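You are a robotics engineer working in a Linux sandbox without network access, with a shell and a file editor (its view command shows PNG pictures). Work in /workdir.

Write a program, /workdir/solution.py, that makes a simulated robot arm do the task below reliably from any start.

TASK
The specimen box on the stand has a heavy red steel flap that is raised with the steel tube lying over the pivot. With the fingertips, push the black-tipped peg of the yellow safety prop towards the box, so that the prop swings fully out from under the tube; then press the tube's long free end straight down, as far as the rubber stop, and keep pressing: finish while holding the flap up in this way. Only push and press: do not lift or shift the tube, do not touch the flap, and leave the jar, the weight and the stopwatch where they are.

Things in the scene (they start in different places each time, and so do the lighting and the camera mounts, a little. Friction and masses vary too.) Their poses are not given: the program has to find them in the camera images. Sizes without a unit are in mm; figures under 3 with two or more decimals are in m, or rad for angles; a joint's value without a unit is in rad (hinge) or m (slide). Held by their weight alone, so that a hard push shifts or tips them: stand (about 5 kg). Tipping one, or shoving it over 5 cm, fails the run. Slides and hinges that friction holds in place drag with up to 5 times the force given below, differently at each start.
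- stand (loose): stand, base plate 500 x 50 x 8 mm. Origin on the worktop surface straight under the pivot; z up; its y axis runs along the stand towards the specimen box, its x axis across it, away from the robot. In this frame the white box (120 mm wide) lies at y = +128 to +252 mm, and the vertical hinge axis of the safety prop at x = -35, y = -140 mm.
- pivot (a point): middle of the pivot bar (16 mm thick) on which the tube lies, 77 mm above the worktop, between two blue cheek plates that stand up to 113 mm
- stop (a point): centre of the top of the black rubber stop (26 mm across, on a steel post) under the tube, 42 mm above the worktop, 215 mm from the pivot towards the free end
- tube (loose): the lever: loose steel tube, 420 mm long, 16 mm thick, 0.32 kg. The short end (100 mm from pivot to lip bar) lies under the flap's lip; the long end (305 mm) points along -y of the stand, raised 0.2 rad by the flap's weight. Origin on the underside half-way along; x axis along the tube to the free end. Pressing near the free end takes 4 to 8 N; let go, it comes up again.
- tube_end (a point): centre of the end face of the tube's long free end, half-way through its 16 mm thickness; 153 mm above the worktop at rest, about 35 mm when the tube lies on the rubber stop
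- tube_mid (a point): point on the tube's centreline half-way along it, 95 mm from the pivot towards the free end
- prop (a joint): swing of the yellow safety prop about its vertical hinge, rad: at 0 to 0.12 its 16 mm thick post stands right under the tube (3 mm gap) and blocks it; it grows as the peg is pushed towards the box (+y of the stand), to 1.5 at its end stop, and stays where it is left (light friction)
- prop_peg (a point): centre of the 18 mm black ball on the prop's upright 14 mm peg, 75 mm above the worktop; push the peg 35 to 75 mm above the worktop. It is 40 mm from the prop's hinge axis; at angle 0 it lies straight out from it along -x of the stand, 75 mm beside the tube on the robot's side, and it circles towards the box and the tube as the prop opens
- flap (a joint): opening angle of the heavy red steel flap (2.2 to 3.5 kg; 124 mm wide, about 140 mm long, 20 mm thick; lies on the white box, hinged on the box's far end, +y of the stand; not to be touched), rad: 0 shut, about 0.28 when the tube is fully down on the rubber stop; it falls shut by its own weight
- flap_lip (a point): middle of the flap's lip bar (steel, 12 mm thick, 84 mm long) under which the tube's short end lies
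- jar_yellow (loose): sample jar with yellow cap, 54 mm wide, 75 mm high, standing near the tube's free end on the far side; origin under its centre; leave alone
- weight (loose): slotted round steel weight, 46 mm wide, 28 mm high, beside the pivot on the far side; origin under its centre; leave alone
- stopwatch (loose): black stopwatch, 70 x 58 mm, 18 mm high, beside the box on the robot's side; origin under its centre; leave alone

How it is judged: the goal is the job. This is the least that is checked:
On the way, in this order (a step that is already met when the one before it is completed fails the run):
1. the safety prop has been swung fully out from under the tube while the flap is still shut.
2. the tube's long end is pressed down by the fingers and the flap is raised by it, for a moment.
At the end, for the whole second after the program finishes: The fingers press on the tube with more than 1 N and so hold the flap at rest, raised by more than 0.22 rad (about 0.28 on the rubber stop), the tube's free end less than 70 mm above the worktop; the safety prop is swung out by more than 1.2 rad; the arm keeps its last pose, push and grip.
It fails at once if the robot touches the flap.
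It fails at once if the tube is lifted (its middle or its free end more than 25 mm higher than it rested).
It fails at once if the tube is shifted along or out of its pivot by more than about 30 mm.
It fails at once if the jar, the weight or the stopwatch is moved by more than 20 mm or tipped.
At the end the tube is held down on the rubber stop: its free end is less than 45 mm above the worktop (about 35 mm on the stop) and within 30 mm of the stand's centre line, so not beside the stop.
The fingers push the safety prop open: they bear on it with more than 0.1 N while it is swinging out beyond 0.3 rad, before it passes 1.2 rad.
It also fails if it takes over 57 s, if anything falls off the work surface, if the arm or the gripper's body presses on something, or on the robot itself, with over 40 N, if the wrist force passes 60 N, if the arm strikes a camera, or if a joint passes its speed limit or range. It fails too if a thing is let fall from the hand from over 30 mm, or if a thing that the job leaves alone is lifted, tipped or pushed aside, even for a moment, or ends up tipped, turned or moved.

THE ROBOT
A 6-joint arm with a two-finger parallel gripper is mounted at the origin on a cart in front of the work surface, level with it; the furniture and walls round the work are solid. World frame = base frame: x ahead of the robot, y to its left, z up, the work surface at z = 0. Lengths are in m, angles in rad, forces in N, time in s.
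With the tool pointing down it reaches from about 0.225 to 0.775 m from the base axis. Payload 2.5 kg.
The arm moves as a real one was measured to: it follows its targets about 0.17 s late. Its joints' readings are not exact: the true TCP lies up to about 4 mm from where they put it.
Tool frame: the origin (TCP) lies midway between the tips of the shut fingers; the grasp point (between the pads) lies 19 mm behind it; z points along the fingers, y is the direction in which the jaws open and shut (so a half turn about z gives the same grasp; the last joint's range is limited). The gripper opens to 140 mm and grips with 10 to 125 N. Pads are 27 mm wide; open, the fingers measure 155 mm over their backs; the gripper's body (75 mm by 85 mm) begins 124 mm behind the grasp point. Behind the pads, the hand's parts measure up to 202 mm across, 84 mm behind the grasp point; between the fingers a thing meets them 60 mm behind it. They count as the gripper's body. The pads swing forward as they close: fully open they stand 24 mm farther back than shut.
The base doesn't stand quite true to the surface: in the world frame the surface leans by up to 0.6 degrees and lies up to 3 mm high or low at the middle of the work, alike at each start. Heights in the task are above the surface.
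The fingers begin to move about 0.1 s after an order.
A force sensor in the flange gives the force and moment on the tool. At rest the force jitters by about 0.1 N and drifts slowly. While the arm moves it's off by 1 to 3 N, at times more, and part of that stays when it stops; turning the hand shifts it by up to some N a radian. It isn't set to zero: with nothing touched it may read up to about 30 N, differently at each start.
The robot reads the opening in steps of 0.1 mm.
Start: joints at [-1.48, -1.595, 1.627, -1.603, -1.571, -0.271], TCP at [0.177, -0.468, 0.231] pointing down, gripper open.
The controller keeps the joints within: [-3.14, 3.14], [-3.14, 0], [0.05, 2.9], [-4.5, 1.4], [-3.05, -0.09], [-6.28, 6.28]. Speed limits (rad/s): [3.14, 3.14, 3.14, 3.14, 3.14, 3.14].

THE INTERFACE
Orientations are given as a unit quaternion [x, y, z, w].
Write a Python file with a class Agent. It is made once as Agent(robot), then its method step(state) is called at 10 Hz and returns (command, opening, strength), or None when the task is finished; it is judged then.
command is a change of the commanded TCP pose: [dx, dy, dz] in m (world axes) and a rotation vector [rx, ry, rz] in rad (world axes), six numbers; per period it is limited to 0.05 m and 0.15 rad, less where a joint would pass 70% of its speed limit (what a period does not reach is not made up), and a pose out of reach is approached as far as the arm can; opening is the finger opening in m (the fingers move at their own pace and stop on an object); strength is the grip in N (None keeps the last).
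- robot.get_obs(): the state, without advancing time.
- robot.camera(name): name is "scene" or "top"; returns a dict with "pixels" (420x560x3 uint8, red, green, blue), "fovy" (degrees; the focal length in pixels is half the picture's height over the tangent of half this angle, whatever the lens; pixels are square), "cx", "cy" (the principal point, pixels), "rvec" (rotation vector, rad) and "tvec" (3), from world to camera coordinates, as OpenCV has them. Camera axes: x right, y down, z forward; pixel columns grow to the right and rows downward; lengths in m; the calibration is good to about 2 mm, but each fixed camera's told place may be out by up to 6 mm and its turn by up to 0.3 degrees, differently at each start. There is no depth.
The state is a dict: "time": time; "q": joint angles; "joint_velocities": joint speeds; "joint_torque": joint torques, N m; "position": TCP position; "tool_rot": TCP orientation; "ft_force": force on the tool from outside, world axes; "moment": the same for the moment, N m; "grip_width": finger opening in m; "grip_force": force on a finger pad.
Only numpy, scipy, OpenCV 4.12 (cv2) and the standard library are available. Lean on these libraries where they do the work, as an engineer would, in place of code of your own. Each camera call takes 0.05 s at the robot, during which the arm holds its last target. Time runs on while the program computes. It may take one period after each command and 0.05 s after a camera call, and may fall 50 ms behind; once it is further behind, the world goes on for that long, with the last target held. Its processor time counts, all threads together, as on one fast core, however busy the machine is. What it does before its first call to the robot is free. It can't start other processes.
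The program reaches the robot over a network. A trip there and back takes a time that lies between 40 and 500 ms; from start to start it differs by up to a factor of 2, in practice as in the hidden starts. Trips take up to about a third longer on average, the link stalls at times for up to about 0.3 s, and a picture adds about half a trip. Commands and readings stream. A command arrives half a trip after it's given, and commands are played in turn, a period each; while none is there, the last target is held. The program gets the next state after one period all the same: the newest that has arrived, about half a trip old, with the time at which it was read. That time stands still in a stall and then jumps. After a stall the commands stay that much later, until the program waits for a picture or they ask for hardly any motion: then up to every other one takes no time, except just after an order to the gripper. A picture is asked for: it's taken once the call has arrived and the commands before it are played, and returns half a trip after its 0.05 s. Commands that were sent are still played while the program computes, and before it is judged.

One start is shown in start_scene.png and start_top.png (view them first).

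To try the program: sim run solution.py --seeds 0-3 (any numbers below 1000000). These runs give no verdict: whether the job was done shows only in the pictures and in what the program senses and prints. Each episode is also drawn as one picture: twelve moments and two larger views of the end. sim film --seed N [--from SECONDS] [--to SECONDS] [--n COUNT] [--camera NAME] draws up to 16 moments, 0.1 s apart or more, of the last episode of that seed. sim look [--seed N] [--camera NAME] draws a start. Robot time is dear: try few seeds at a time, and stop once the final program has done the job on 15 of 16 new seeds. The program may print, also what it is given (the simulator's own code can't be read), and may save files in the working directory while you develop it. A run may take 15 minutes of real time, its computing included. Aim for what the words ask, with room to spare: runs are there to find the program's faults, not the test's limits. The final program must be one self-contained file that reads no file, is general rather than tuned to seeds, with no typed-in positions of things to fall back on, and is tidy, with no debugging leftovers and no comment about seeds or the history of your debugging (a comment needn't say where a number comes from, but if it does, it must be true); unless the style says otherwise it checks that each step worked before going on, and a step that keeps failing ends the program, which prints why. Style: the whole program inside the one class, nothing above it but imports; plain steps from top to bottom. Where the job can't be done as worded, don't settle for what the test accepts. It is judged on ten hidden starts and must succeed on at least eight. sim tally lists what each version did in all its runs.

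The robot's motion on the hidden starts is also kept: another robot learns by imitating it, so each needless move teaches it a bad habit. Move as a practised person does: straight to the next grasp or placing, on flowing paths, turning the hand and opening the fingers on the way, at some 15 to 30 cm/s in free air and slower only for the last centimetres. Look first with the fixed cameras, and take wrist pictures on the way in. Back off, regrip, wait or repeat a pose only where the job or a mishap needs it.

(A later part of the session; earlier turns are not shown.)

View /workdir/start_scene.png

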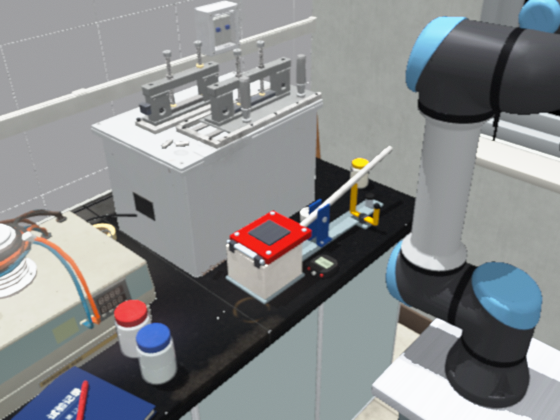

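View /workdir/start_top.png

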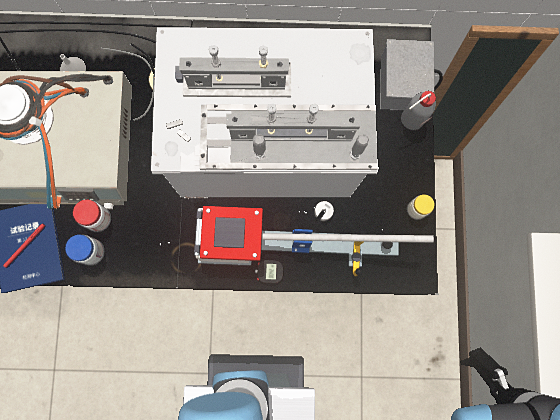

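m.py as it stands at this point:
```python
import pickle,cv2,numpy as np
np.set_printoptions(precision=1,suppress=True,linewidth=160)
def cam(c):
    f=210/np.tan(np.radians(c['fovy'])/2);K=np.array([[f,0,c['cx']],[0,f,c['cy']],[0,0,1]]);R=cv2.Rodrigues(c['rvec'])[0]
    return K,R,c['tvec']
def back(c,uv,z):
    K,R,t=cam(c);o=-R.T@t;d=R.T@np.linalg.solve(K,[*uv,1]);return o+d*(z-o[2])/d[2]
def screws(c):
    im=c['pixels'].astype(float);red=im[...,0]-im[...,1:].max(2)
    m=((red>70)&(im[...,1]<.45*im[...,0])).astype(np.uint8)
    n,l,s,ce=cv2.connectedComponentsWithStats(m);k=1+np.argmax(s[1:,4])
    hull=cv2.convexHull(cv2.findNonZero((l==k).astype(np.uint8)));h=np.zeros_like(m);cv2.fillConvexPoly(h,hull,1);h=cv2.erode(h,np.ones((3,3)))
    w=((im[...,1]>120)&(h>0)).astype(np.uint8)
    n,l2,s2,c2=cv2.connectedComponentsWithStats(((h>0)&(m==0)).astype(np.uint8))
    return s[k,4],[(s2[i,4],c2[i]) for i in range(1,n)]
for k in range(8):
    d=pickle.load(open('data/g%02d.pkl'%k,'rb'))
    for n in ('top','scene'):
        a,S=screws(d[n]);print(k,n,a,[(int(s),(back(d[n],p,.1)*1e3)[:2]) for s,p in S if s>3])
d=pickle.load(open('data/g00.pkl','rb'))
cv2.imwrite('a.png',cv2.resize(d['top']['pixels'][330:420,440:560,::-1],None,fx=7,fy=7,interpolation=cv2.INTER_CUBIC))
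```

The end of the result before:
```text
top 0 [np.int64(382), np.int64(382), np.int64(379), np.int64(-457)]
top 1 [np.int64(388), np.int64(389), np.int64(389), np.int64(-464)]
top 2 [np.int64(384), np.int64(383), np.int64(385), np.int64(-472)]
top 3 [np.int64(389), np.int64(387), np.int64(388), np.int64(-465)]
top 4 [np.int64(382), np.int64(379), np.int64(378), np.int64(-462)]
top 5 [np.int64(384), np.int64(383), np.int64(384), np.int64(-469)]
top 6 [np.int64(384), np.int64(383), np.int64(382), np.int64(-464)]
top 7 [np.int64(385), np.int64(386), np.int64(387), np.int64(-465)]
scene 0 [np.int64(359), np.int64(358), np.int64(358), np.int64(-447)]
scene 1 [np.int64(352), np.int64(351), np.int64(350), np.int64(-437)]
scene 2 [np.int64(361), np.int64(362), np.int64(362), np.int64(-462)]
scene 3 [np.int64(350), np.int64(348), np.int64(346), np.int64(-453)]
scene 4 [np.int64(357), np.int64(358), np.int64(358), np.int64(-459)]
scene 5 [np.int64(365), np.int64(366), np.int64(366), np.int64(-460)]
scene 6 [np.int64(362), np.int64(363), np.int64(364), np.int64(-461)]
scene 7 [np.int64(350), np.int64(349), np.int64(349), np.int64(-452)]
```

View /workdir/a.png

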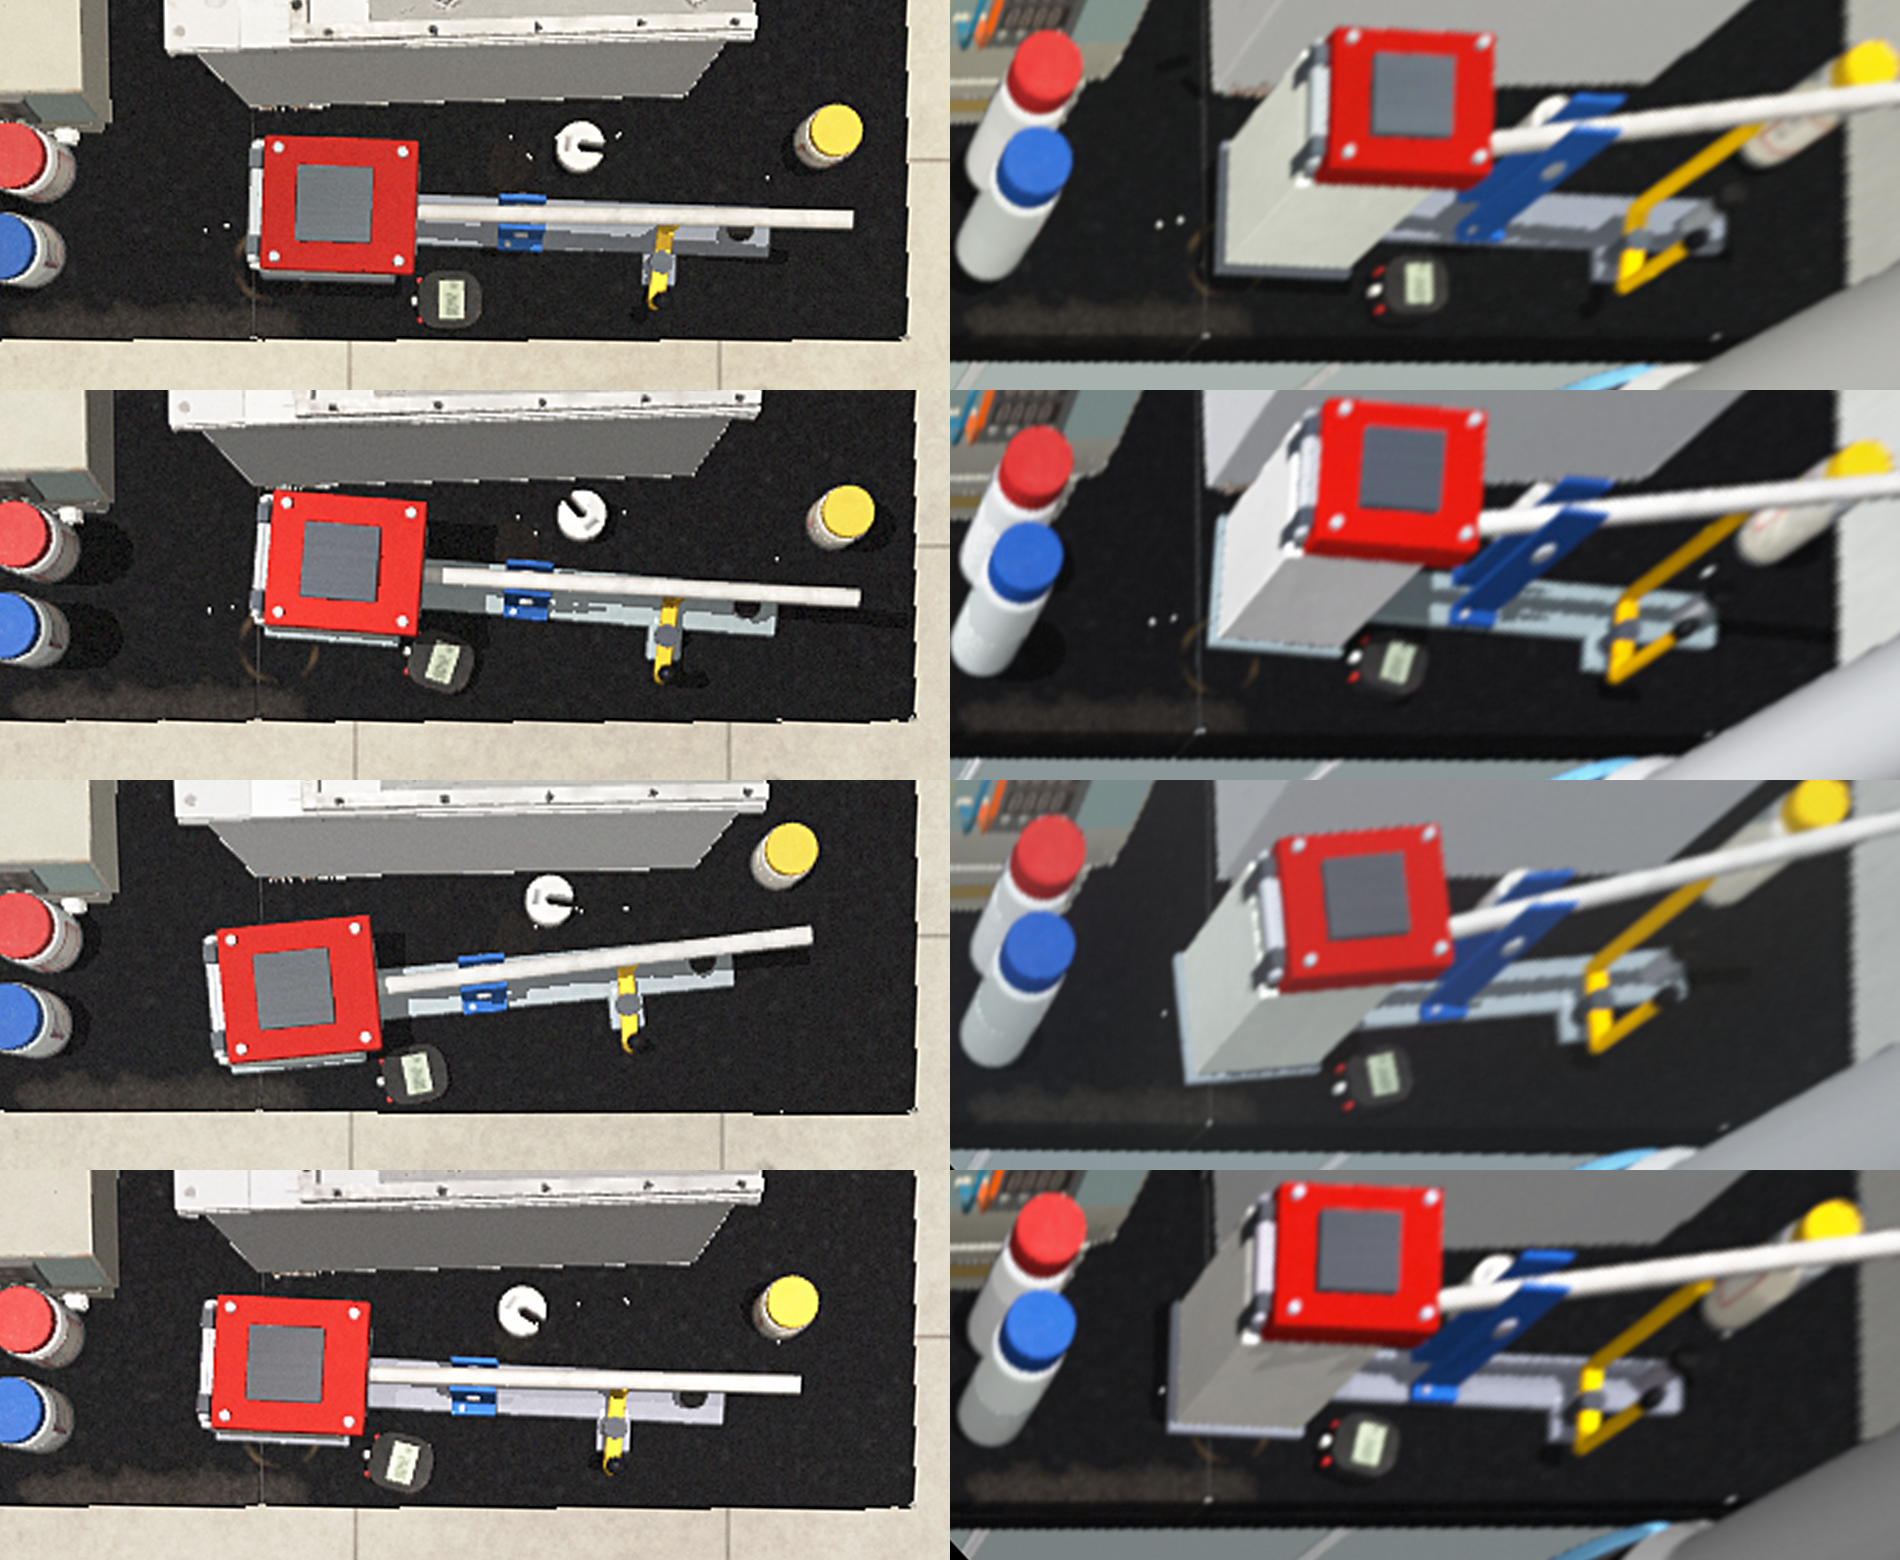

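```bash
cd /workdir; cat > fit.py <<'E'
import pickle,cv2,numpy as np,itertools,time
from scipy.optimize import minimize
from scipy.ndimage import map_coordinates
exec(open('m.py').read().split('for k in range(8)')[0])
np.set_printoptions(precision=3)
def box(x,y,z): return np.array(list(itertools.product(x,y,z)),float)
def rod(a,b,r):
    a,b=np.array(a,float),np.array(b,float);u=np.linalg.svd((b-a)[None])[2][1:];t=np.arange(12)*np.pi/6
    ring=r*np.c_[np.cos(t),np.sin(t)]@u;return np.r_[a+ring,b+ring]
G0=dict(fy0=106,fy1=246,fz1=111,fz0=91,cx=17,cy=21,cz0=8,pz0=20,pr=35,tx=0,te=305,tz=153,gz=67)
def parts(a,g):
    d=np.array([-np.cos(a),np.sin(a)]);h=np.array([-35,-140]);p=h-g['pr']*d;q=h+40*d
    return [(0,box((-62,62),(g['fy0'],g['fy1']),(g['fz0'],g['fz1']))),(1,box((-g['cx'],g['cx']),(-g['cy'],g['cy']),(g['cz0'],113))),
     (2,rod([*p,g['pz0']],[*p,110],8)),(2,rod([*q,g['pz0']],[*q,g['gz']],7)),(3,rod([0,0,93.3],[g['tx'],-g['te'],g['tz']],8))]
def fields(c):
    r,g,b=np.moveaxis(c['pixels'].astype(np.float32)/255,2,0)
    return [cv2.GaussianBlur(np.clip(f,0,1),(0,0),.7) for f in (r-np.maximum(g,b),b-np.maximum(r,g)-.05,np.minimum(r,g)-b-.1,np.minimum(np.minimum(r,g),b))]
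def proj(c,p,P):
    K,R,t=c['m'];co,s=np.cos(p[2]/300),np.sin(p[2]/300)
    W=(P@np.array([[co,s,0],[-s,co,0],[0,0,1]])+[p[0],p[1],0])/1e3;u=(W@R.T+t)@K.T;return u[:,:2]/u[:,2:]
def score(c,p,PP):
    S=0
    for k,P in PP:
        h=cv2.convexHull(proj(c,p,P).astype(np.float32))[:,0];h=np.r_[h,h[:1]];e=np.diff(h,axis=0);L=np.hypot(*e.T);s=np.r_[0,np.cumsum(L)]
        t=(np.arange(120)+.5)/120*s[-1];i=np.searchsorted(s,t)-1;u=e[i]/L[i,None];q=h[i]+u*(t-s[i])[:,None];n=np.c_[u[:,1],-u[:,0]]
        S+=(map_coordinates(c['f'][k],(q-n).T[::-1],order=1)-map_coordinates(c['f'][k],(q+n).T[::-1],order=1)).mean()
    return S
D=[pickle.load(open('data/g%02d.pkl'%k,'rb')) for k in range(8)]
C=[]
for d in D:
  for n in ('top','scene'):
    c=d[n];c['m']=cam(c);c['f']=fields(c);c['n']=n
    a,S=screws(c);fc=back(c,max(S,key=lambda s:s[0])[1],.111)[:2]*1e3
    best=max(((score(c,p,parts(.06,G0)),p) for yw in np.arange(-.2,.2,.005) for p in [[fc[0]+178*np.sin(yw),fc[1]-178*np.cos(yw),yw*300,.06*40]]),key=lambda x:x[0])
    c['p']=np.array(best[1]);C.append(c)
def nm(f,x,st):return minimize(f,x,method='Nelder-Mead',options=dict(initial_simplex=np.r_[[x],x+st*np.eye(len(x))],xatol=.05,fatol=1e-3)).x
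G=dict(G0)
for it in range(5):
    for c in C:c['p']=nm(lambda p:-score(c,p,parts(p[3]/40,G)),c['p'],3)
    for k in G:
        if k in('pr','tz'):continue
        v=G[k]+np.arange(-5,5.1,.5)
        G[k]=float(v[np.argmax([sum(score(c,c['p'],parts(c['p'][3]/40,{**G,k:x})) for c in C) for x in v])])
    print(G)
im=[]
for c in C:
    p=c['p'];print(c['n'],p[:2],p[2]/300,p[3]/40,score(c,p,parts(p[3]/40,G)),[round(float(x),2) for x in nm(lambda x:-score(c,p,parts(p[3]/40,{**G,'tx':x[0],'te':x[1]})),np.array([0,G['te']]),2)])
    I=cv2.resize(c['pixels'][...,::-1],None,fx=4,fy=4,interpolation=cv2.INTER_CUBIC)
    for k,P in parts(p[3]/40,G):cv2.polylines(I,[np.int32(cv2.convexHull(proj(c,p,P).astype(np.float32))*4+2)],True,(0,255,0))
    im.append(I[520:1240,720:1800])
cv2.imwrite('a.png',np.vstack([np.hstack(im[0:2]),np.hstack(im[6:8])]))
E
time python3 fit.py
```

View /workdir/a.png

```text
{'fy0': 105.5, 'fy1': 246.0, 'fz1': 111.0, 'fz0': 96.0, 'cx': 14.0, 'cy': 16.5, 'cz0': 13.0, 'pz0': 21.5, 'pr': 35, 'tx': -0.5, 'te': 300.0, 'tz': 153, 'gz': 62.0}
{'fy0': 105.0, 'fy1': 246.0, 'fz1': 111.5, 'fz0': 97.5, 'cx': 14.0, 'cy': 16.5, 'cz0': 18.0, 'pz0': 26.0, 'pr': 35, 'tx': -1.0, 'te': 295.0, 'tz': 153, 'gz': 57.0}
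{'fy0': 104.5, 'fy1': 245.5, 'fz1': 112.0, 'fz0': 98.5, 'cx': 14.0, 'cy': 17.0, 'cz0': 23.0, 'pz0': 31.0, 'pr': 35, 'tx': -1.5, 'te': 290.0, 'tz': 153, 'gz': 52.0}
{'fy0': 104.0, 'fy1': 245.0, 'fz1': 113.0, 'fz0': 103.5, 'cx': 14.0, 'cy': 17.5, 'cz0': 28.0, 'pz0': 35.5, 'pr': 35, 'tx': -2.0, 'te': 289.5, 'tz': 153, 'gz': 51.0}
{'fy0': 104.0, 'fy1': 244.5, 'fz1': 113.5, 'fz0': 108.5, 'cx': 13.5, 'cy': 17.5, 'cz0': 33.0, 'pz0': 37.0, 'pr': 35, 'tx': -2.5, 'te': 290.0, 'tz': 153, 'gz': 51.0}
top [498.894 -76.139] -0.03191672702395568 -0.1488430772377099 0.9173726 [-2.0, 289.55]
scene [502.792 -77.209] -0.022414815768769226 0.10267508870183213 1.0754452 [-8.4, 279.87]
top [519.61  -81.709] -0.07612986499008746 0.4322817199724108 1.1375582 [-2.59, 291.29]
scene [508.086 -71.295] -0.06084027092696561 0.07043741125950728 0.9615892 [-42.15, 86.98]
top [507.005 -96.982] 0.04549533079087593 0.3891581254368791 1.0971034 [-2.76, 291.37]
scene [513.227 -96.966] 0.050846016358050854 -0.02372097259079998 1.0864794 [-4.6, 285.03]
top [517.753 -37.56 ] 0.0992859672395723 0.303244488026898 1.1381197 [-2.65, 290.6]
scene [505.409 -39.662] 0.10550530112855384 0.0428309465277187 0.90477043 [-5.35, 294.63]
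top [503.024 -54.557] 0.019009438929021988 -0.39066461737699265 1.0228289 [-2.33, 288.0]
scene [511.096 -59.08 ] 0.02958516061586996 0.04050722819674187 1.0661852 [-4.57, 283.74]
top [506.066 -93.705] 0.012942789481849107 0.40575605843962137 1.0583736 [-4.04, 290.5]
scene [515.301 -96.162] 0.016039126916211153 -0.004417423869234714 1.1117114 [-34.84, 83.91]
top [503.938 -30.913] -0.046411327334884976 -0.11203149806722582 1.0934803 [-2.26, 287.47]
scene [513.519 -33.643] -0.036352625347364026 0.008155781257824965 1.1383871 [-4.5, 285.12]
top [ 506.278 -120.682] 0.01784848793697938 -0.007036556846044015 1.0380169 [-2.26, 290.03]
scene [ 497.03  -118.373] 0.017355729996807723 0.09732425936042163 0.9795395 [-5.93, 281.3]

real	0m33.705s
user	0m32.791s
sys	0m3.069s
```

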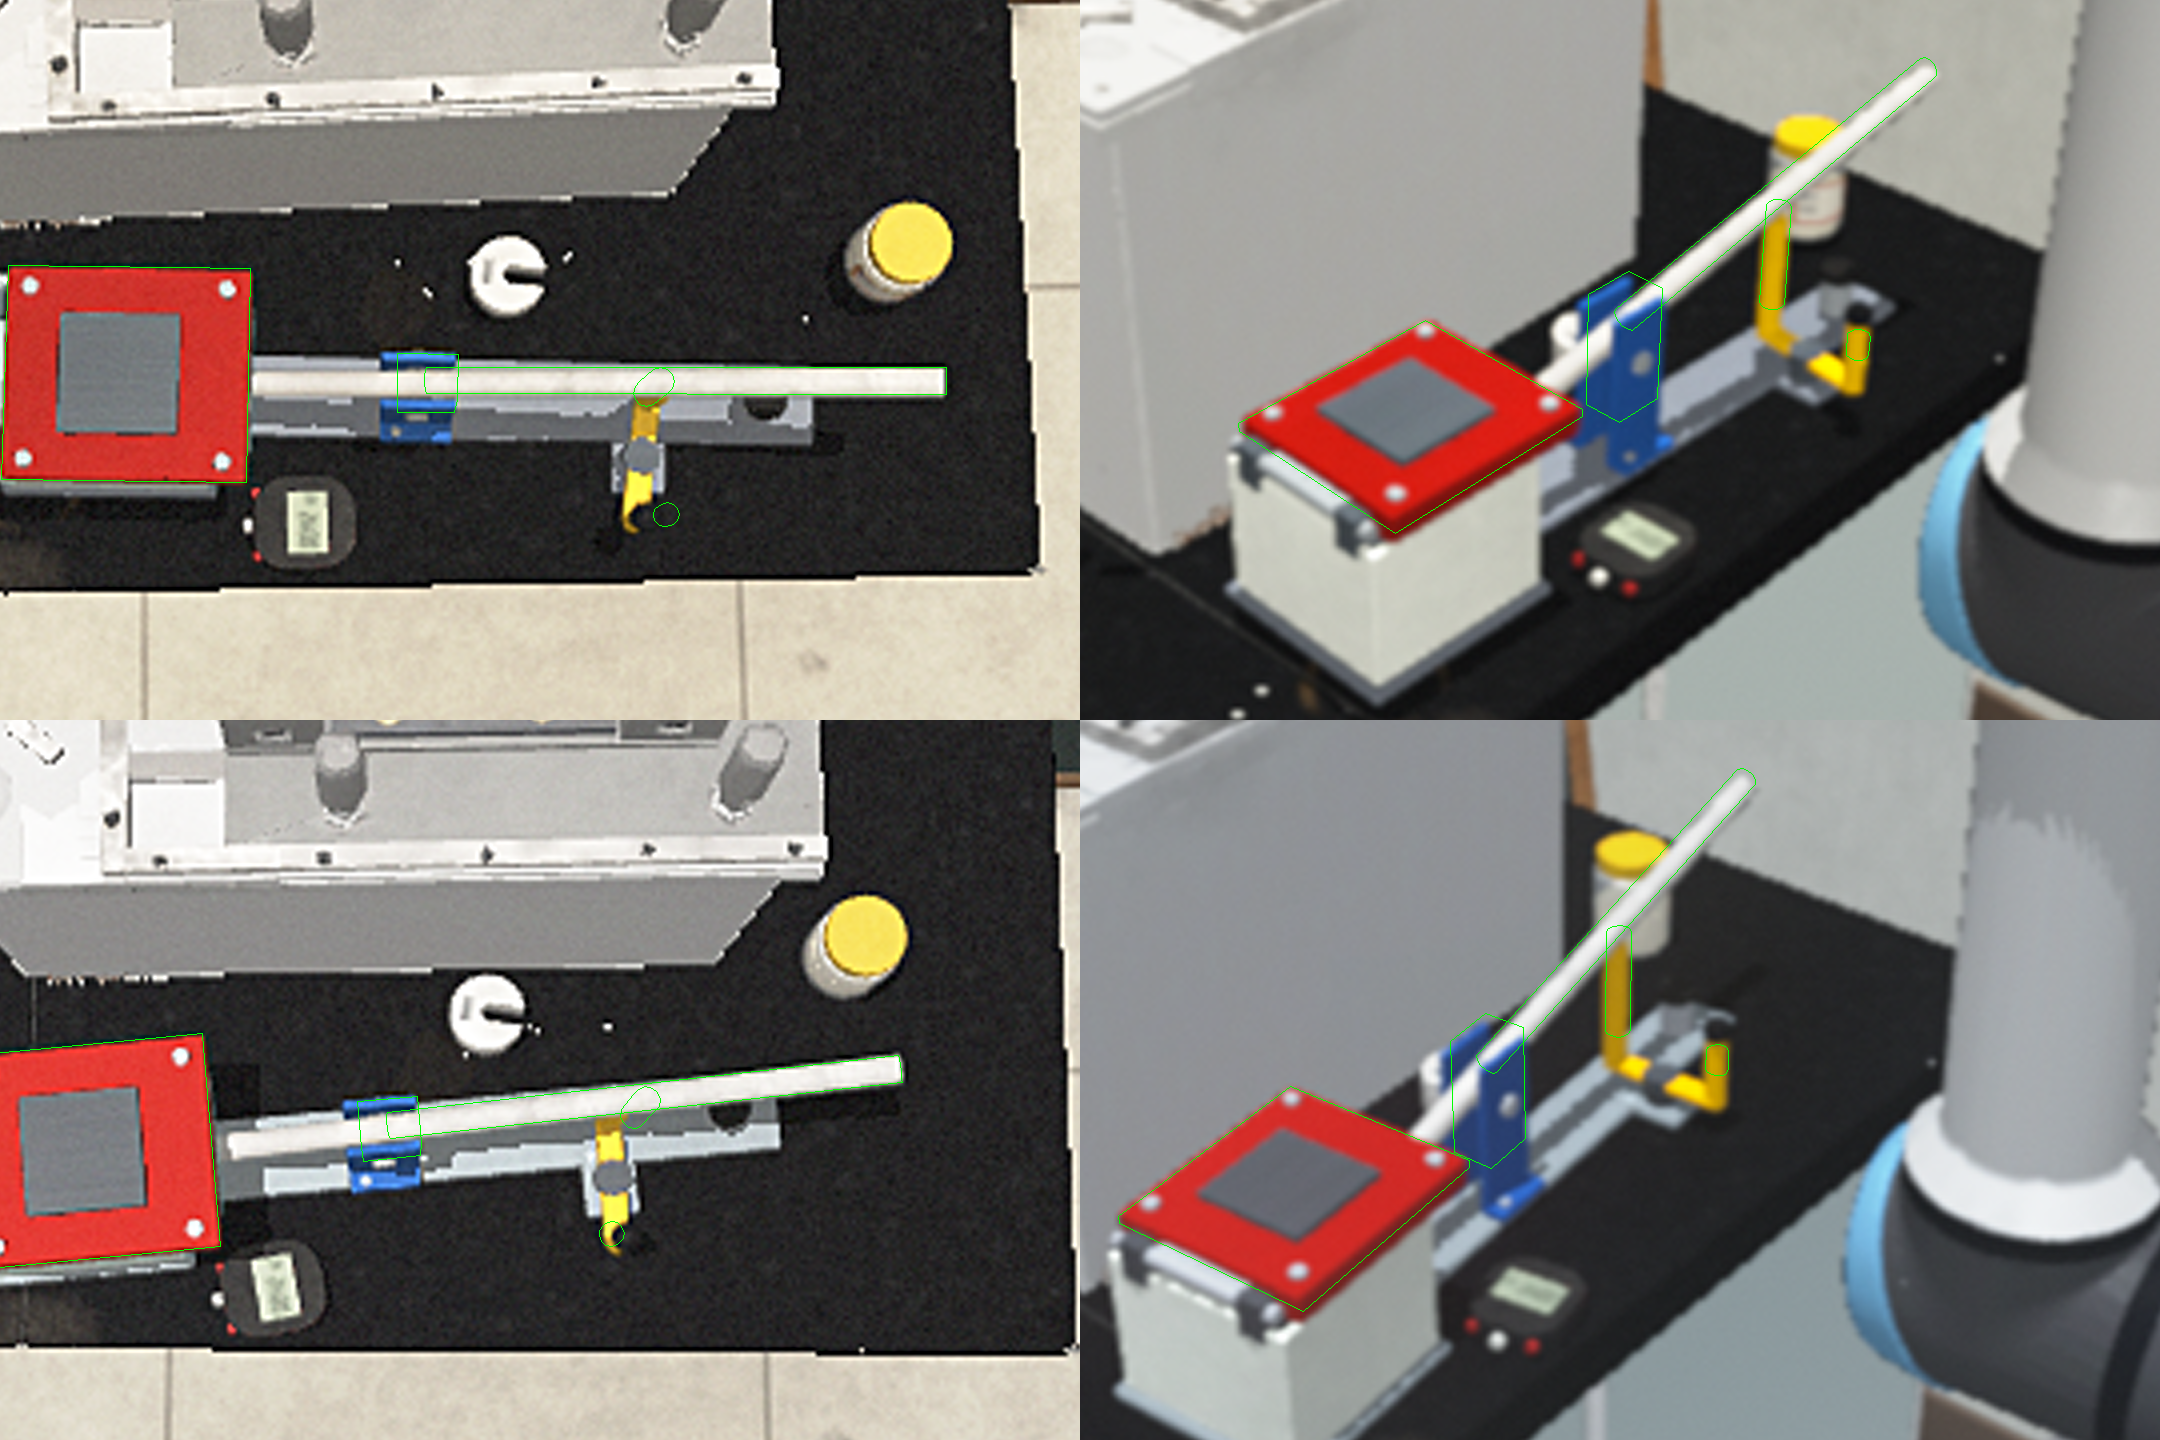

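```bash
cd /workdir; python3 - <<'E'
s=open('fit.py').read()
s=s.replace("order=1)).mean()","order=1)).mean()*s[-1]/100")
s=s.replace("G0=dict(fy0=106,fy1=246,fz1=111,fz0=91,cx=17,cy=21,cz0=8,pz0=20,pr=35,tx=0,te=305,tz=153,gz=67)","G0=dict(fy0=98,fy1=239,fz1=112,fz0=92,cx=18,cy=21,cz0=8,pz0=15,pr=35,tx=0,te=296,tz=153,gz=67,t0=93.3,fx=0)")
s=s.replace("[0,0,93.3]","[0,0,g['t0']]").replace("box((-62,62)","box((-62+g['fx'],62+g['fx'])").replace("178*","169*").replace("('pr','tz')","('pr','tz','te','tx','t0')").replace("range(5)","range(4)")
s=s.replace("(2,rod([*p,g['pz0']],[*p,110],8)),","(2,rod([*p,g['pz0']],[*p,110],8)),(2,rod([*p,g['az']],[*q,g['az']],7)),").replace("fx=0)","fx=0,az=22)")
s=s.replace("im.append(I[520:1240,720:1800])","""
    for Q in ([-35,-140,30],[0,-215,42],[0,0,77],[-35-40*np.cos(p[3]/40),-140+40*np.sin(p[3]/40),75]):cv2.circle(I,np.int32(proj(c,p,np.array([Q]))[0]*4+2),2,(255,0,255),-1)
    im.append(I[520:1240,720:1800])""")
open('fit.py','w').write(s)
E
time python3 fit.py
```

View /workdir/a.png

```text
{'fy0': 98.0, 'fy1': 239.0, 'fz1': 112.0, 'fz0': 97.0, 'cx': 14.5, 'cy': 21.5, 'cz0': 13.0, 'pz0': 15.0, 'pr': 35, 'tx': 0, 'te': 296, 'tz': 153, 'gz': 62.0, 't0': 93.3, 'fx': -0.5, 'az': 19.5}
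{'fy0': 98.0, 'fy1': 239.0, 'fz1': 112.0, 'fz0': 98.5, 'cx': 14.0, 'cy': 22.0, 'cz0': 18.0, 'pz0': 14.5, 'pr': 35, 'tx': 0, 'te': 296, 'tz': 153, 'gz': 57.0, 't0': 93.3, 'fx': -0.5, 'az': 19.0}
{'fy0': 98.0, 'fy1': 239.0, 'fz1': 112.5, 'fz0': 103.5, 'cx': 14.0, 'cy': 22.0, 'cz0': 23.0, 'pz0': 14.0, 'pr': 35, 'tx': 0, 'te': 296, 'tz': 153, 'gz': 57.0, 't0': 93.3, 'fx': -1.0, 'az': 18.5}
{'fy0': 98.5, 'fy1': 238.5, 'fz1': 113.0, 'fz0': 108.5, 'cx': 14.0, 'cy': 22.0, 'cz0': 26.5, 'pz0': 13.5, 'pr': 35, 'tx': 0, 'te': 296, 'tz': 153, 'gz': 56.5, 't0': 93.3, 'fx': -1.0, 'az': 18.0}
top [499.087 -70.005] -0.038501446478459475 0.13079485609125613 2.3027053 [-0.09, 295.71]
scene [501.815 -73.813] -0.03648908264866321 0.08770026392385333 1.7924488 [-2.31, 288.06]
top [519.725 -75.916] -0.08336515726934439 0.05933196041575539 2.6620011 [-0.01, 297.12]
scene [506.967 -67.618] -0.07832501138233214 0.04091922760474524 1.7529993 [-0.22, 298.07]
top [506.344 -91.301] 0.03888383123314468 0.020219219883427935 2.5810945 [0.0, 297.0]
scene [512.399 -92.784] 0.038831704624018575 -0.016635007545024234 1.8178293 [-0.0, 293.42]
top [516.857 -31.759] 0.0926818599348006 0.045063382296594054 2.6513395 [0.0, 297.0]
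scene [504.116 -35.709] 0.09212906782964389 0.025731251389127872 1.5592568 [-0.75, 294.66]
top [502.729 -48.341] 0.012492354220537282 0.06934955056230818 2.6111057 [0.0, 294.78]
scene [510.445 -54.835] 0.018303938856215497 0.0374595048250105 1.8332682 [-0.43, 290.84]
top [505.407 -88.056] 0.0039022099663153917 0.04441631552494982 2.3567152 [-0.19, 297.39]
scene [514.719 -92.134] 0.003782000796978764 0.006917546876874877 1.7435623 [-0.0, 294.46]
top [504.03  -24.708] -0.05304513888447699 0.06154134081402649 2.7087154 [-0.05, 295.17]
scene [512.862 -29.721] -0.04589860416451958 0.025851530657781265 2.064865 [-0.32, 291.94]
top [ 506.051 -114.587] 0.011417212446266763 0.11256844468464852 2.646965 [-0.2, 296.21]
scene [ 496.309 -114.847] 0.0052448977040287495 0.08443868358348386 1.8113732 [-1.4, 287.35]

real	0m31.377s
user	0m31.340s
sys	0m2.014s
```

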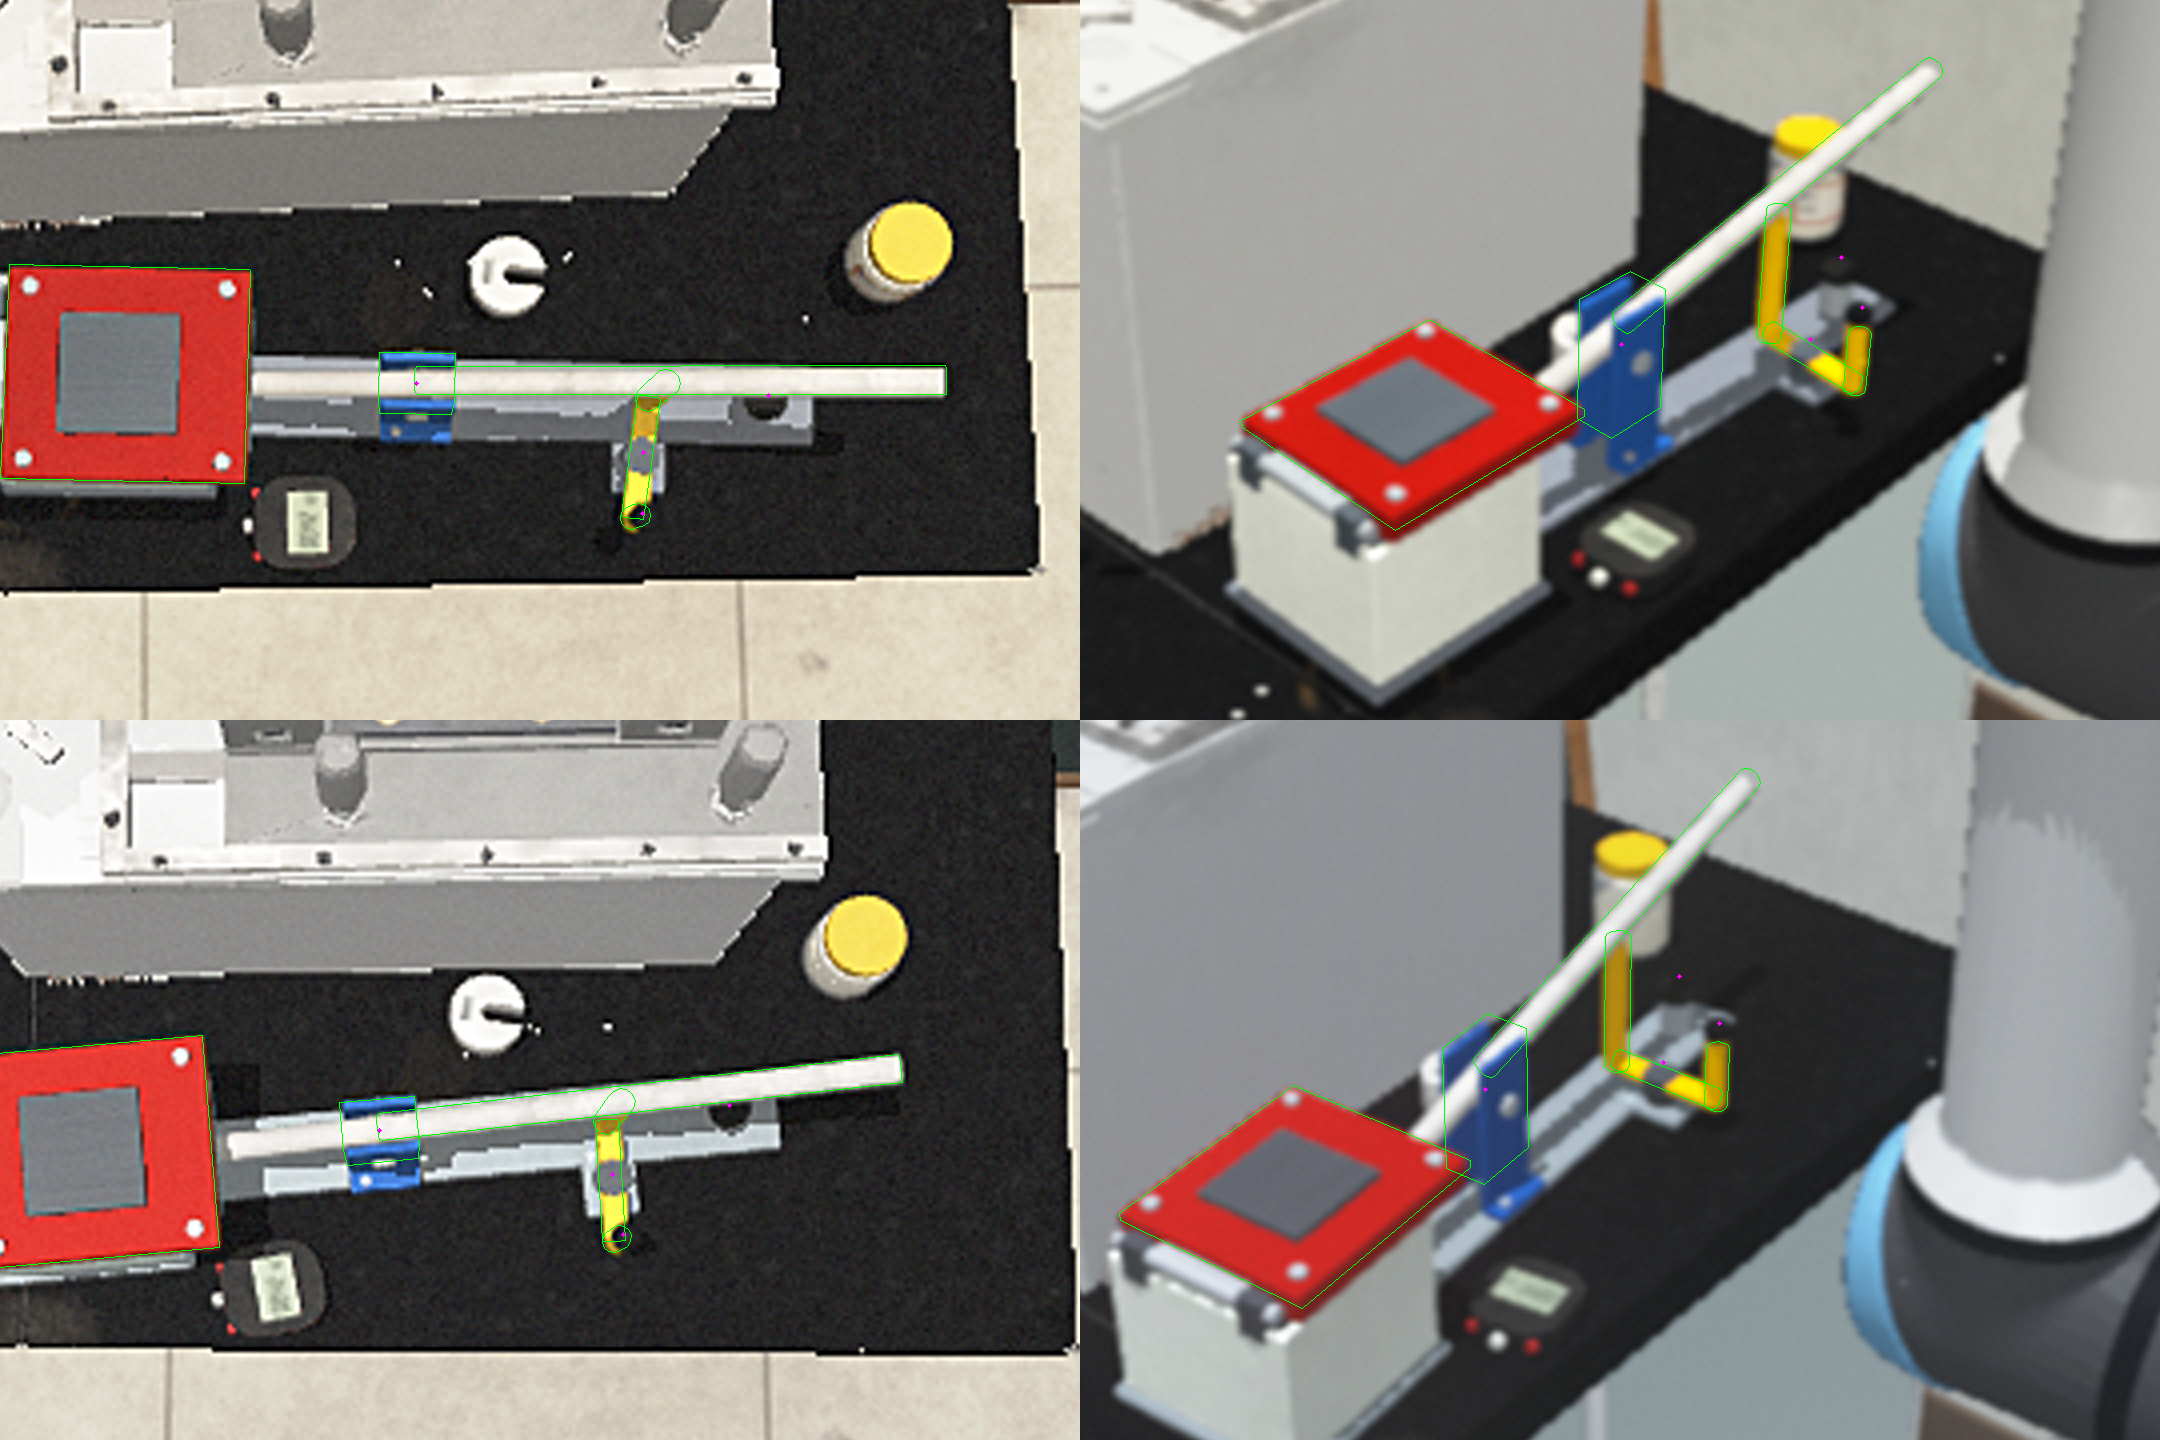

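```bash
cd /workdir; cat > solution.py <<'E'
import itertools

import cv2
import numpy as np
from scipy.interpolate import BPoly
from scipy.ndimage import map_coordinates
from scipy.optimize import minimize
from scipy.spatial.transform import Rotation


class Agent:
    """Swings the safety prop out with the shut fingertips, then holds the tube down.

    Lengths are in mm. A stand pose is (x, y, yaw) in the world. A hand pose is
    (x, y, z, heading, lean) in the stand's frame: the fingers' flat back faces
    `heading` rad from +y towards +x, and the hand leans back from it by `lean` rad.
    """

    PERIOD = 0.1
    HINGE = np.array([-35.0, -140.0])
    PEG_RADIUS, POST_RADIUS = 40.0, 35.0
    PROP_OPEN = 1.5
    TUBE_UP, TUBE_DOWN = 0.2, -0.187    # slope of the tube at rest and on the stop
    FREE_SPEED, CREEP_SPEED, ACCELERATION = 260.0, 14.0, 500.0
    RED, BLUE, YELLOW, WHITE = range(4)

    class Failure(Exception):
        """A step did not work."""

    def __init__(self, robot):
        self.robot = robot
        self.steps = self.job()

    def step(self, state):
        self.state = state
        try:
            return next(self.steps), 0.0, 60.0
        except StopIteration:
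            return None
        except self.Failure as failure:
            print("Stopped:", failure)
            return None

    # ---------------------------------------------------------------- the job

    def job(self):
        self.find_stand()
        yield from self.swing_prop_out()
        yield from self.press_tube_down()

    def find_stand(self):
        top, scene = self.look("top"), self.look("scene")
        from_top = self.fit_stand(top, np.arange(-np.pi, np.pi, 0.02))
        from_scene = self.fit_stand(scene, from_top[2] + np.arange(-0.04, 0.041, 0.01))
        self.stand_in_scene = from_scene
        poses = [from_top, from_scene]
        hinges = [self.to_world(pose, [*self.HINGE, 0])[:2] for pose in poses]
        if np.linalg.norm(hinges[0] - hinges[1]) > 35:
            raise self.Failure("the two cameras disagree on where the stand is")
        weights = []
        for view, hinge in zip((top, scene), hinges):
            ray = np.r_[hinge, 0] - view["eye"]
            weights.append((np.eye(3) - np.outer(ray, ray) / (ray @ ray))[:2, :2])
        hinge = np.linalg.solve(sum(weights), sum(w @ h for w, h in zip(weights, hinges)))
        yaw = from_top[2]
        self.stand = np.r_[hinge - self.to_world([0, 0, yaw], [*self.HINGE, 0])[:2], yaw]
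        self.target = self.hand_pose()

    def swing_prop_out(self):
        start, behind_peg = self.target, self.pushing_pose(-0.45)
        run_in = behind_peg - self.pushing_pose(-0.35)
        approach = self.curve(start, behind_peg + 10 * run_in * [1, 1, 0, 0, 0] + [-25, 0, 30, 0, 0],
                              behind_peg + 6 * run_in * [1, 1, 0, 0, 0], behind_peg)
        swing = [self.pushing_pose(a) for a in np.linspace(-0.45, 1.2, 40)]
        yield from self.move([(approach, self.FREE_SPEED), (swing, 65)], self.CREEP_SPEED)

        last_bit = [self.pushing_pose(a) for a in np.linspace(1.2, 1.95, 20)]
        along = np.array([np.sin(1.2), np.cos(1.2), 0])
        touched = yield from self.feel(last_bit, along, 3.0)
        print("touch", touched, self.pushing_pose(1.5))
        if touched is None:
            raise self.Failure("the prop's end stop was not felt")
        yield self.aim(touched)
        angle = self.prop_angle(self.look("scene"))
        print("angle", angle)
        if angle < 1.3:
            raise self.Failure(f"the prop stands at only {angle:.2f} rad")

    def press_tube_down(self):
        start, above = self.target, self.pressing_pose(self.TUBE_UP) + [0, 0, 12, 0, 0]
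        over = self.curve(start, start + [-25, -10, 5, 0, 0], start + [-25, -10, 120, 0, 0],
                          above + [-50, 40, 30, 0.3, 0], above + [0, 0, 45, 0, 0], above)
        meet = [above, self.pressing_pose(self.TUBE_UP)]
        down = [self.pressing_pose(t) for t in np.linspace(self.TUBE_UP, self.TUBE_DOWN + 0.035, 40)]
        yield from self.move([(over, self.FREE_SPEED), (meet, 50), (down, 90)], self.CREEP_SPEED)
        last_bit = [self.pressing_pose(t) for t in np.linspace(self.TUBE_DOWN + 0.035, self.TUBE_DOWN - 0.045, 20)]
        touched = yield from self.feel(last_bit, np.array([0, 0, -1.0]), 4.0)
        print("touch", touched, self.pressing_pose(self.TUBE_DOWN))
        if touched is None:
            raise self.Failure("the rubber stop was not felt")
        yield self.aim(touched)
        for _ in range(8):
            yield self.aim(self.target)

    def pushing_pose(self, angle):
        """Hand pose with the fingertips behind the peg, the prop standing at `angle`."""
        heading = 0.3 + 0.55 * angle
        peg = self.HINGE + self.PEG_RADIUS * np.array([-np.cos(angle), np.sin(angle)])
        return np.r_[peg - 14.5 * np.array([np.sin(heading), np.cos(heading)]), 57, heading, 0.17]

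    def pressing_pose(self, slope):
        """Hand pose with the fingertips on the tube, 30 mm from its free end."""
        along, above_pivot = 275, 24
        return np.array([0, above_pivot * np.sin(slope) - along * np.cos(slope),
                         77 + above_pivot * np.cos(slope) + along * np.sin(slope) + 7.5 * abs(slope), 0, 0])

    # ----------------------------------------------------------------- motion

    def move(self, legs, end_speed):
        """Runs through legs of (poses, top speed) without stopping between them."""
        poses = np.vstack([leg for leg, _ in legs])
        speed = np.concatenate([np.full(len(leg), float(top)) for leg, top in legs])
        gaps = np.linalg.norm(np.diff(poses[:, :3], axis=0), axis=1) + 1e-6
        speed[0], speed[-1] = 0, end_speed
        for i in range(len(gaps)):
            speed[i + 1] = min(speed[i + 1], np.sqrt(speed[i] ** 2 + 2 * self.ACCELERATION * gaps[i]))
        for i in reversed(range(len(gaps))):
            speed[i] = min(speed[i], np.sqrt(speed[i + 1] ** 2 + 2 * self.ACCELERATION * gaps[i]))
        times = np.r_[0, np.cumsum(2 * gaps / (speed[1:] + speed[:-1]))]
        for time in np.linspace(0, times[-1], int(np.ceil(times[-1] / self.PERIOD)) + 1)[1:]:
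            yield self.aim(np.array([np.interp(time, times, column) for column in poses.T]))

    def feel(self, poses, direction, rise):
        """Creeps along poses until the resistance rises; returns the hand's pose then, or None."""
        poses = np.array(poses)
        way = np.r_[0, np.cumsum(np.linalg.norm(np.diff(poses[:, :3], axis=0), axis=1))]
        recent = []
        for done in np.arange(0, way[-1], self.CREEP_SPEED * self.PERIOD)[1:]:
            resistance = -self.force() @ direction
            recent.append(resistance)
            if resistance > np.median(recent[-6:]) + rise:
                return self.hand_pose()
            yield self.aim(np.array([np.interp(done, way, column) for column in poses.T]))

    def aim(self, pose):
        """The command that takes the target from where it is to `pose`."""
        shift = self.to_world(self.stand, pose[:3]) - self.to_world(self.stand, self.target[:3])
        turn = self.orientation(pose) * self.orientation(self.target).inv()
        self.target = pose
        return np.r_[shift / 1000, turn.as_rotvec()]

    def orientation(self, pose):
        return Rotation.from_euler("ZX", [self.stand[2] - pose[3], pose[4]]) * Rotation.from_euler("X", np.pi)

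    def hand_pose(self):
        to_stand = Rotation.from_euler("z", -self.stand[2])
        place = to_stand.apply(1000 * self.state["position"] - [*self.stand[:2], 0])
        back = (to_stand * Rotation.from_quat(self.state["tool_rot"])).apply([0, -1, 0])
        return np.r_[place, np.arctan2(back[0], back[1]), np.arcsin(back[2])]

    def force(self):
        return Rotation.from_euler("z", -self.stand[2]).apply(self.state["ft_force"])

    @staticmethod
    def curve(*controls):
        return BPoly(np.array(controls)[:, None], [0, 1])(np.linspace(0, 1, 120))

    @staticmethod
    def to_world(stand, points):
        c, s = np.cos(stand[2]), np.sin(stand[2])
        return np.asarray(points) @ np.array([[c, s, 0], [-s, c, 0], [0, 0, 1]]) + [stand[0], stand[1], 0]

    # ----------------------------------------------------------------- vision

    def look(self, name):
        """Takes a picture; returns its colour maps and its projection."""
        shot = self.robot.camera(name)
        focal = shot["pixels"].shape[0] / 2 / np.tan(np.radians(shot["fovy"]) / 2)
        lens = np.array([[focal, 0, shot["cx"]], [0, focal, shot["cy"]], [0, 0, 1]])
        turn = cv2.Rodrigues(np.asarray(shot["rvec"], float))[0]
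        r, g, b = cv2.split(shot["pixels"].astype(np.float32) / 255)
        maps = (r - np.maximum(g, b), b - np.maximum(r, g) - 0.05,
                np.minimum(r, g) - b - 0.1, np.minimum(np.minimum(r, g), b))
        return {"name": name, "matrix": lens @ turn, "eye": -1000 * turn.T @ shot["tvec"],
                "maps": [cv2.GaussianBlur(m.clip(0, 1), (0, 0), 0.7) for m in maps]}

    def fit_stand(self, view, yaws):
        """The stand's pose in one view: finds the flap, tries `yaws` about it, then refines."""
        _, labels, stats, _ = cv2.connectedComponentsWithStats(np.uint8(view["maps"][self.RED] > 0.25))
        if len(stats) < 2:
            raise self.Failure(f"the {view['name']} camera sees no red flap")
        blob = np.uint8(labels == 1 + np.argmax(stats[1:, cv2.CC_STAT_AREA]))
        m = cv2.moments(cv2.convexHull(cv2.findNonZero(blob)))
        ray = np.linalg.solve(view["matrix"], [m["m10"], m["m01"], m["m00"]])
        flap = view["eye"] + ray * (107 - view["eye"][2]) / ray[2]

        parts = self.stand_parts() + self.prop_parts(0.06)
        guesses = [np.r_[flap[:2] - self.to_world([0, 0, yaw], [0, 168.5, 0])[:2], yaw] for yaw in yaws]
        guess = max(guesses, key=lambda pose: self.match(view, pose, parts))
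        steps = np.diag([3, 3, 0.01])
        fit = minimize(lambda x: -self.match(view, guess + x @ steps, parts), np.zeros(3), method="Nelder-Mead",
                       options={"initial_simplex": np.r_[np.zeros((1, 3)), np.eye(3)], "xatol": 0.05, "fatol": 0.2})
        print(view["name"], guess + fit.x @ steps, -fit.fun)
        if -fit.fun < 80:
            raise self.Failure(f"the {view['name']} camera does not recognise the stand")
        return guess + fit.x @ steps

    def prop_angle(self, scene):
        angles = np.arange(0, 1.7, 0.02)
        return angles[np.argmax([self.match(scene, self.stand_in_scene, self.prop_parts(a)) for a in angles])]

    def match(self, view, stand, parts):
        """Sum of the colour steps across the outlines that `parts` would have in the view."""
        total = 0.0
        for colour, corners in parts:
            rays = (self.to_world(stand, corners) - view["eye"]) @ view["matrix"].T
            hull = cv2.convexHull(np.float32(rays[:, :2] / rays[:, 2:]))[:, 0]
            edges = np.roll(hull, -1, axis=0) - hull
            lengths = np.hypot(*edges.T)
            ends = np.cumsum(lengths)
            way = (np.arange(120) + 0.5) / 120 * ends[-1]
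            i = np.searchsorted(ends, way)
            along = edges[i] / lengths[i, None]
            points = hull[i] + edges[i] - along * (ends[i] - way)[:, None]
            out = along[:, ::-1] * [1, -1]
            inside, outside = (map_coordinates(view["maps"][colour], p.T[::-1], order=1)
                               for p in (points - out, points + out))
            total += np.mean(inside - outside) * ends[-1]
        return total

    def stand_parts(self):
        """Flap, cheek plates and resting tube as (colour, corners of a convex shape)."""
        return [(self.RED, np.array(list(itertools.product((-62, 62), (98, 239), (104, 112))))),
                (self.BLUE, np.array(list(itertools.product((-14, 14), (-22, 22), (20, 113))))),
                (self.WHITE, self.rod([0, 0, 93.3], [0, -296, 153], 8))]

    def prop_parts(self, angle):
        outward = np.array([-np.cos(angle), np.sin(angle)])
        post, peg = self.HINGE - self.POST_RADIUS * outward, self.HINGE + self.PEG_RADIUS * outward
        return [(self.YELLOW, self.rod([*post, 14], [*post, 110], 8)),
                (self.YELLOW, self.rod([*post, 19], [*peg, 19], 7)),
                (self.YELLOW, self.rod([*peg, 14], [*peg, 60], 7))]

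    @staticmethod
    def rod(a, b, radius):
        across = np.linalg.svd([np.subtract(b, a)])[2][1:]
        turns = np.arange(12) * np.pi / 6
        ring = radius * np.c_[np.cos(turns), np.sin(turns)] @ across
        return np.r_[a + ring, b + ring]
E
cat > mkdev.sh <<'E'
cat solution.py > dev.py
cat >> dev.py <<'F'

import pickle, time as _t
_Base = Agent
class _R:
    def __init__(s, r, log): s.r=r; s.log=log
    def camera(s, n):
        c=s.r.camera(n); s.log['pics'].append((n,c)); return c
    def get_obs(s): return s.r.get_obs()
class Agent(_Base):
    def __init__(s, robot):
        s.log={'pics':[],'rows':[]}; super().__init__(_R(robot,s.log))
    def step(s, st):
        out=super().step(st)
        if hasattr(s,'target'): s.log['rows'].append(np.r_[st['time'],s.target,s.hand_pose(),s.force(),st['grip_width']*1e3])
        if out is None:
            for n in ('scene','top'): s.robot.camera(n)
            s.log['stand']=getattr(s,'stand',None)
            name='/workdir/logs/%d.pkl'%(_t.time()*1000%1e9); print(name)
            pickle.dump(s.log,open(name,'wb'))
        return out
F
E
mkdir -p logs; sh mkdev.sh
cat > off.py <<'E'
import pickle,time,numpy as np
from solution import Agent
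np.set_printoptions(precision=3,suppress=True,linewidth=160)
class R:
    def __init__(s,d):s.d=d
    def camera(s,n):return s.d[n]
for k in range(8):
    d=pickle.load(open('data/g%02d.pkl'%k,'rb'));a=Agent(R(d));a.state=d['st'];t=time.process_time();a.find_stand();print(a.stand,a.target,time.process_time()-t,a.prop_angle(a.look('scene')))
E
python3 off.py
```

```text
top [498.546 -69.859  -0.037] 225.52188110351562
scene [501.534 -74.206  -0.035] 172.33485412597656
[499.379 -70.947  -0.037] [-307.654 -408.227  231.199    1.172   -0.   ] 0.9839446730000001 0.08
top [519.273 -75.738  -0.081] 266.670654296875
scene [506.849 -67.805  -0.077] 166.08010864257812
[515.185 -74.48   -0.081] [-305.453 -419.105  231.199    1.128   -0.   ] 0.711947179 0.04
top [505.906 -91.183   0.041] 256.03271484375
scene [512.449 -92.812   0.04 ] 180.57681274414062
[508.372 -90.963   0.041] [-346.645 -362.68   231.199    1.25    -0.   ] 0.9751886069999998 0.0
top [516.414 -31.751   0.095] 265.1614074707031
scene [503.942 -35.85    0.094] 146.1490020751953
[510.741 -34.626   0.095] [-373.351 -399.373  231.199    1.304   -0.   ] 0.949928753 0.04
top [502.139 -48.419   0.015] 260.6984558105469
scene [510.506 -54.866   0.018] 181.6437225341797
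[505.088 -49.632   0.015] [-334.224 -413.127  231.199    1.224   -0.   ] 0.9310744980000001 0.04
top [505.097 -87.983   0.008] 235.2561492919922
scene [514.861 -92.118   0.003] 171.43313598632812
[508.487 -88.25    0.008] [-334.559 -376.692  231.199    1.217   -0.   ] 0.83541607 0.02
top [503.656 -24.601  -0.051] 268.18359375
scene [512.928 -29.57   -0.046] 201.35897827148438
[507.179 -25.198  -0.051] [-307.263 -458.659  231.199    1.158   -0.   ] 0.7999655419999989 0.04
top [ 505.465 -114.29     0.014] 261.1945495605469
scene [ 496.566 -115.269    0.004] 167.53794860839844
[ 501.102 -115.739    0.014] [-328.881 -347.448  231.199    1.223   -0.   ] 0.9582519340000015 0.08
```

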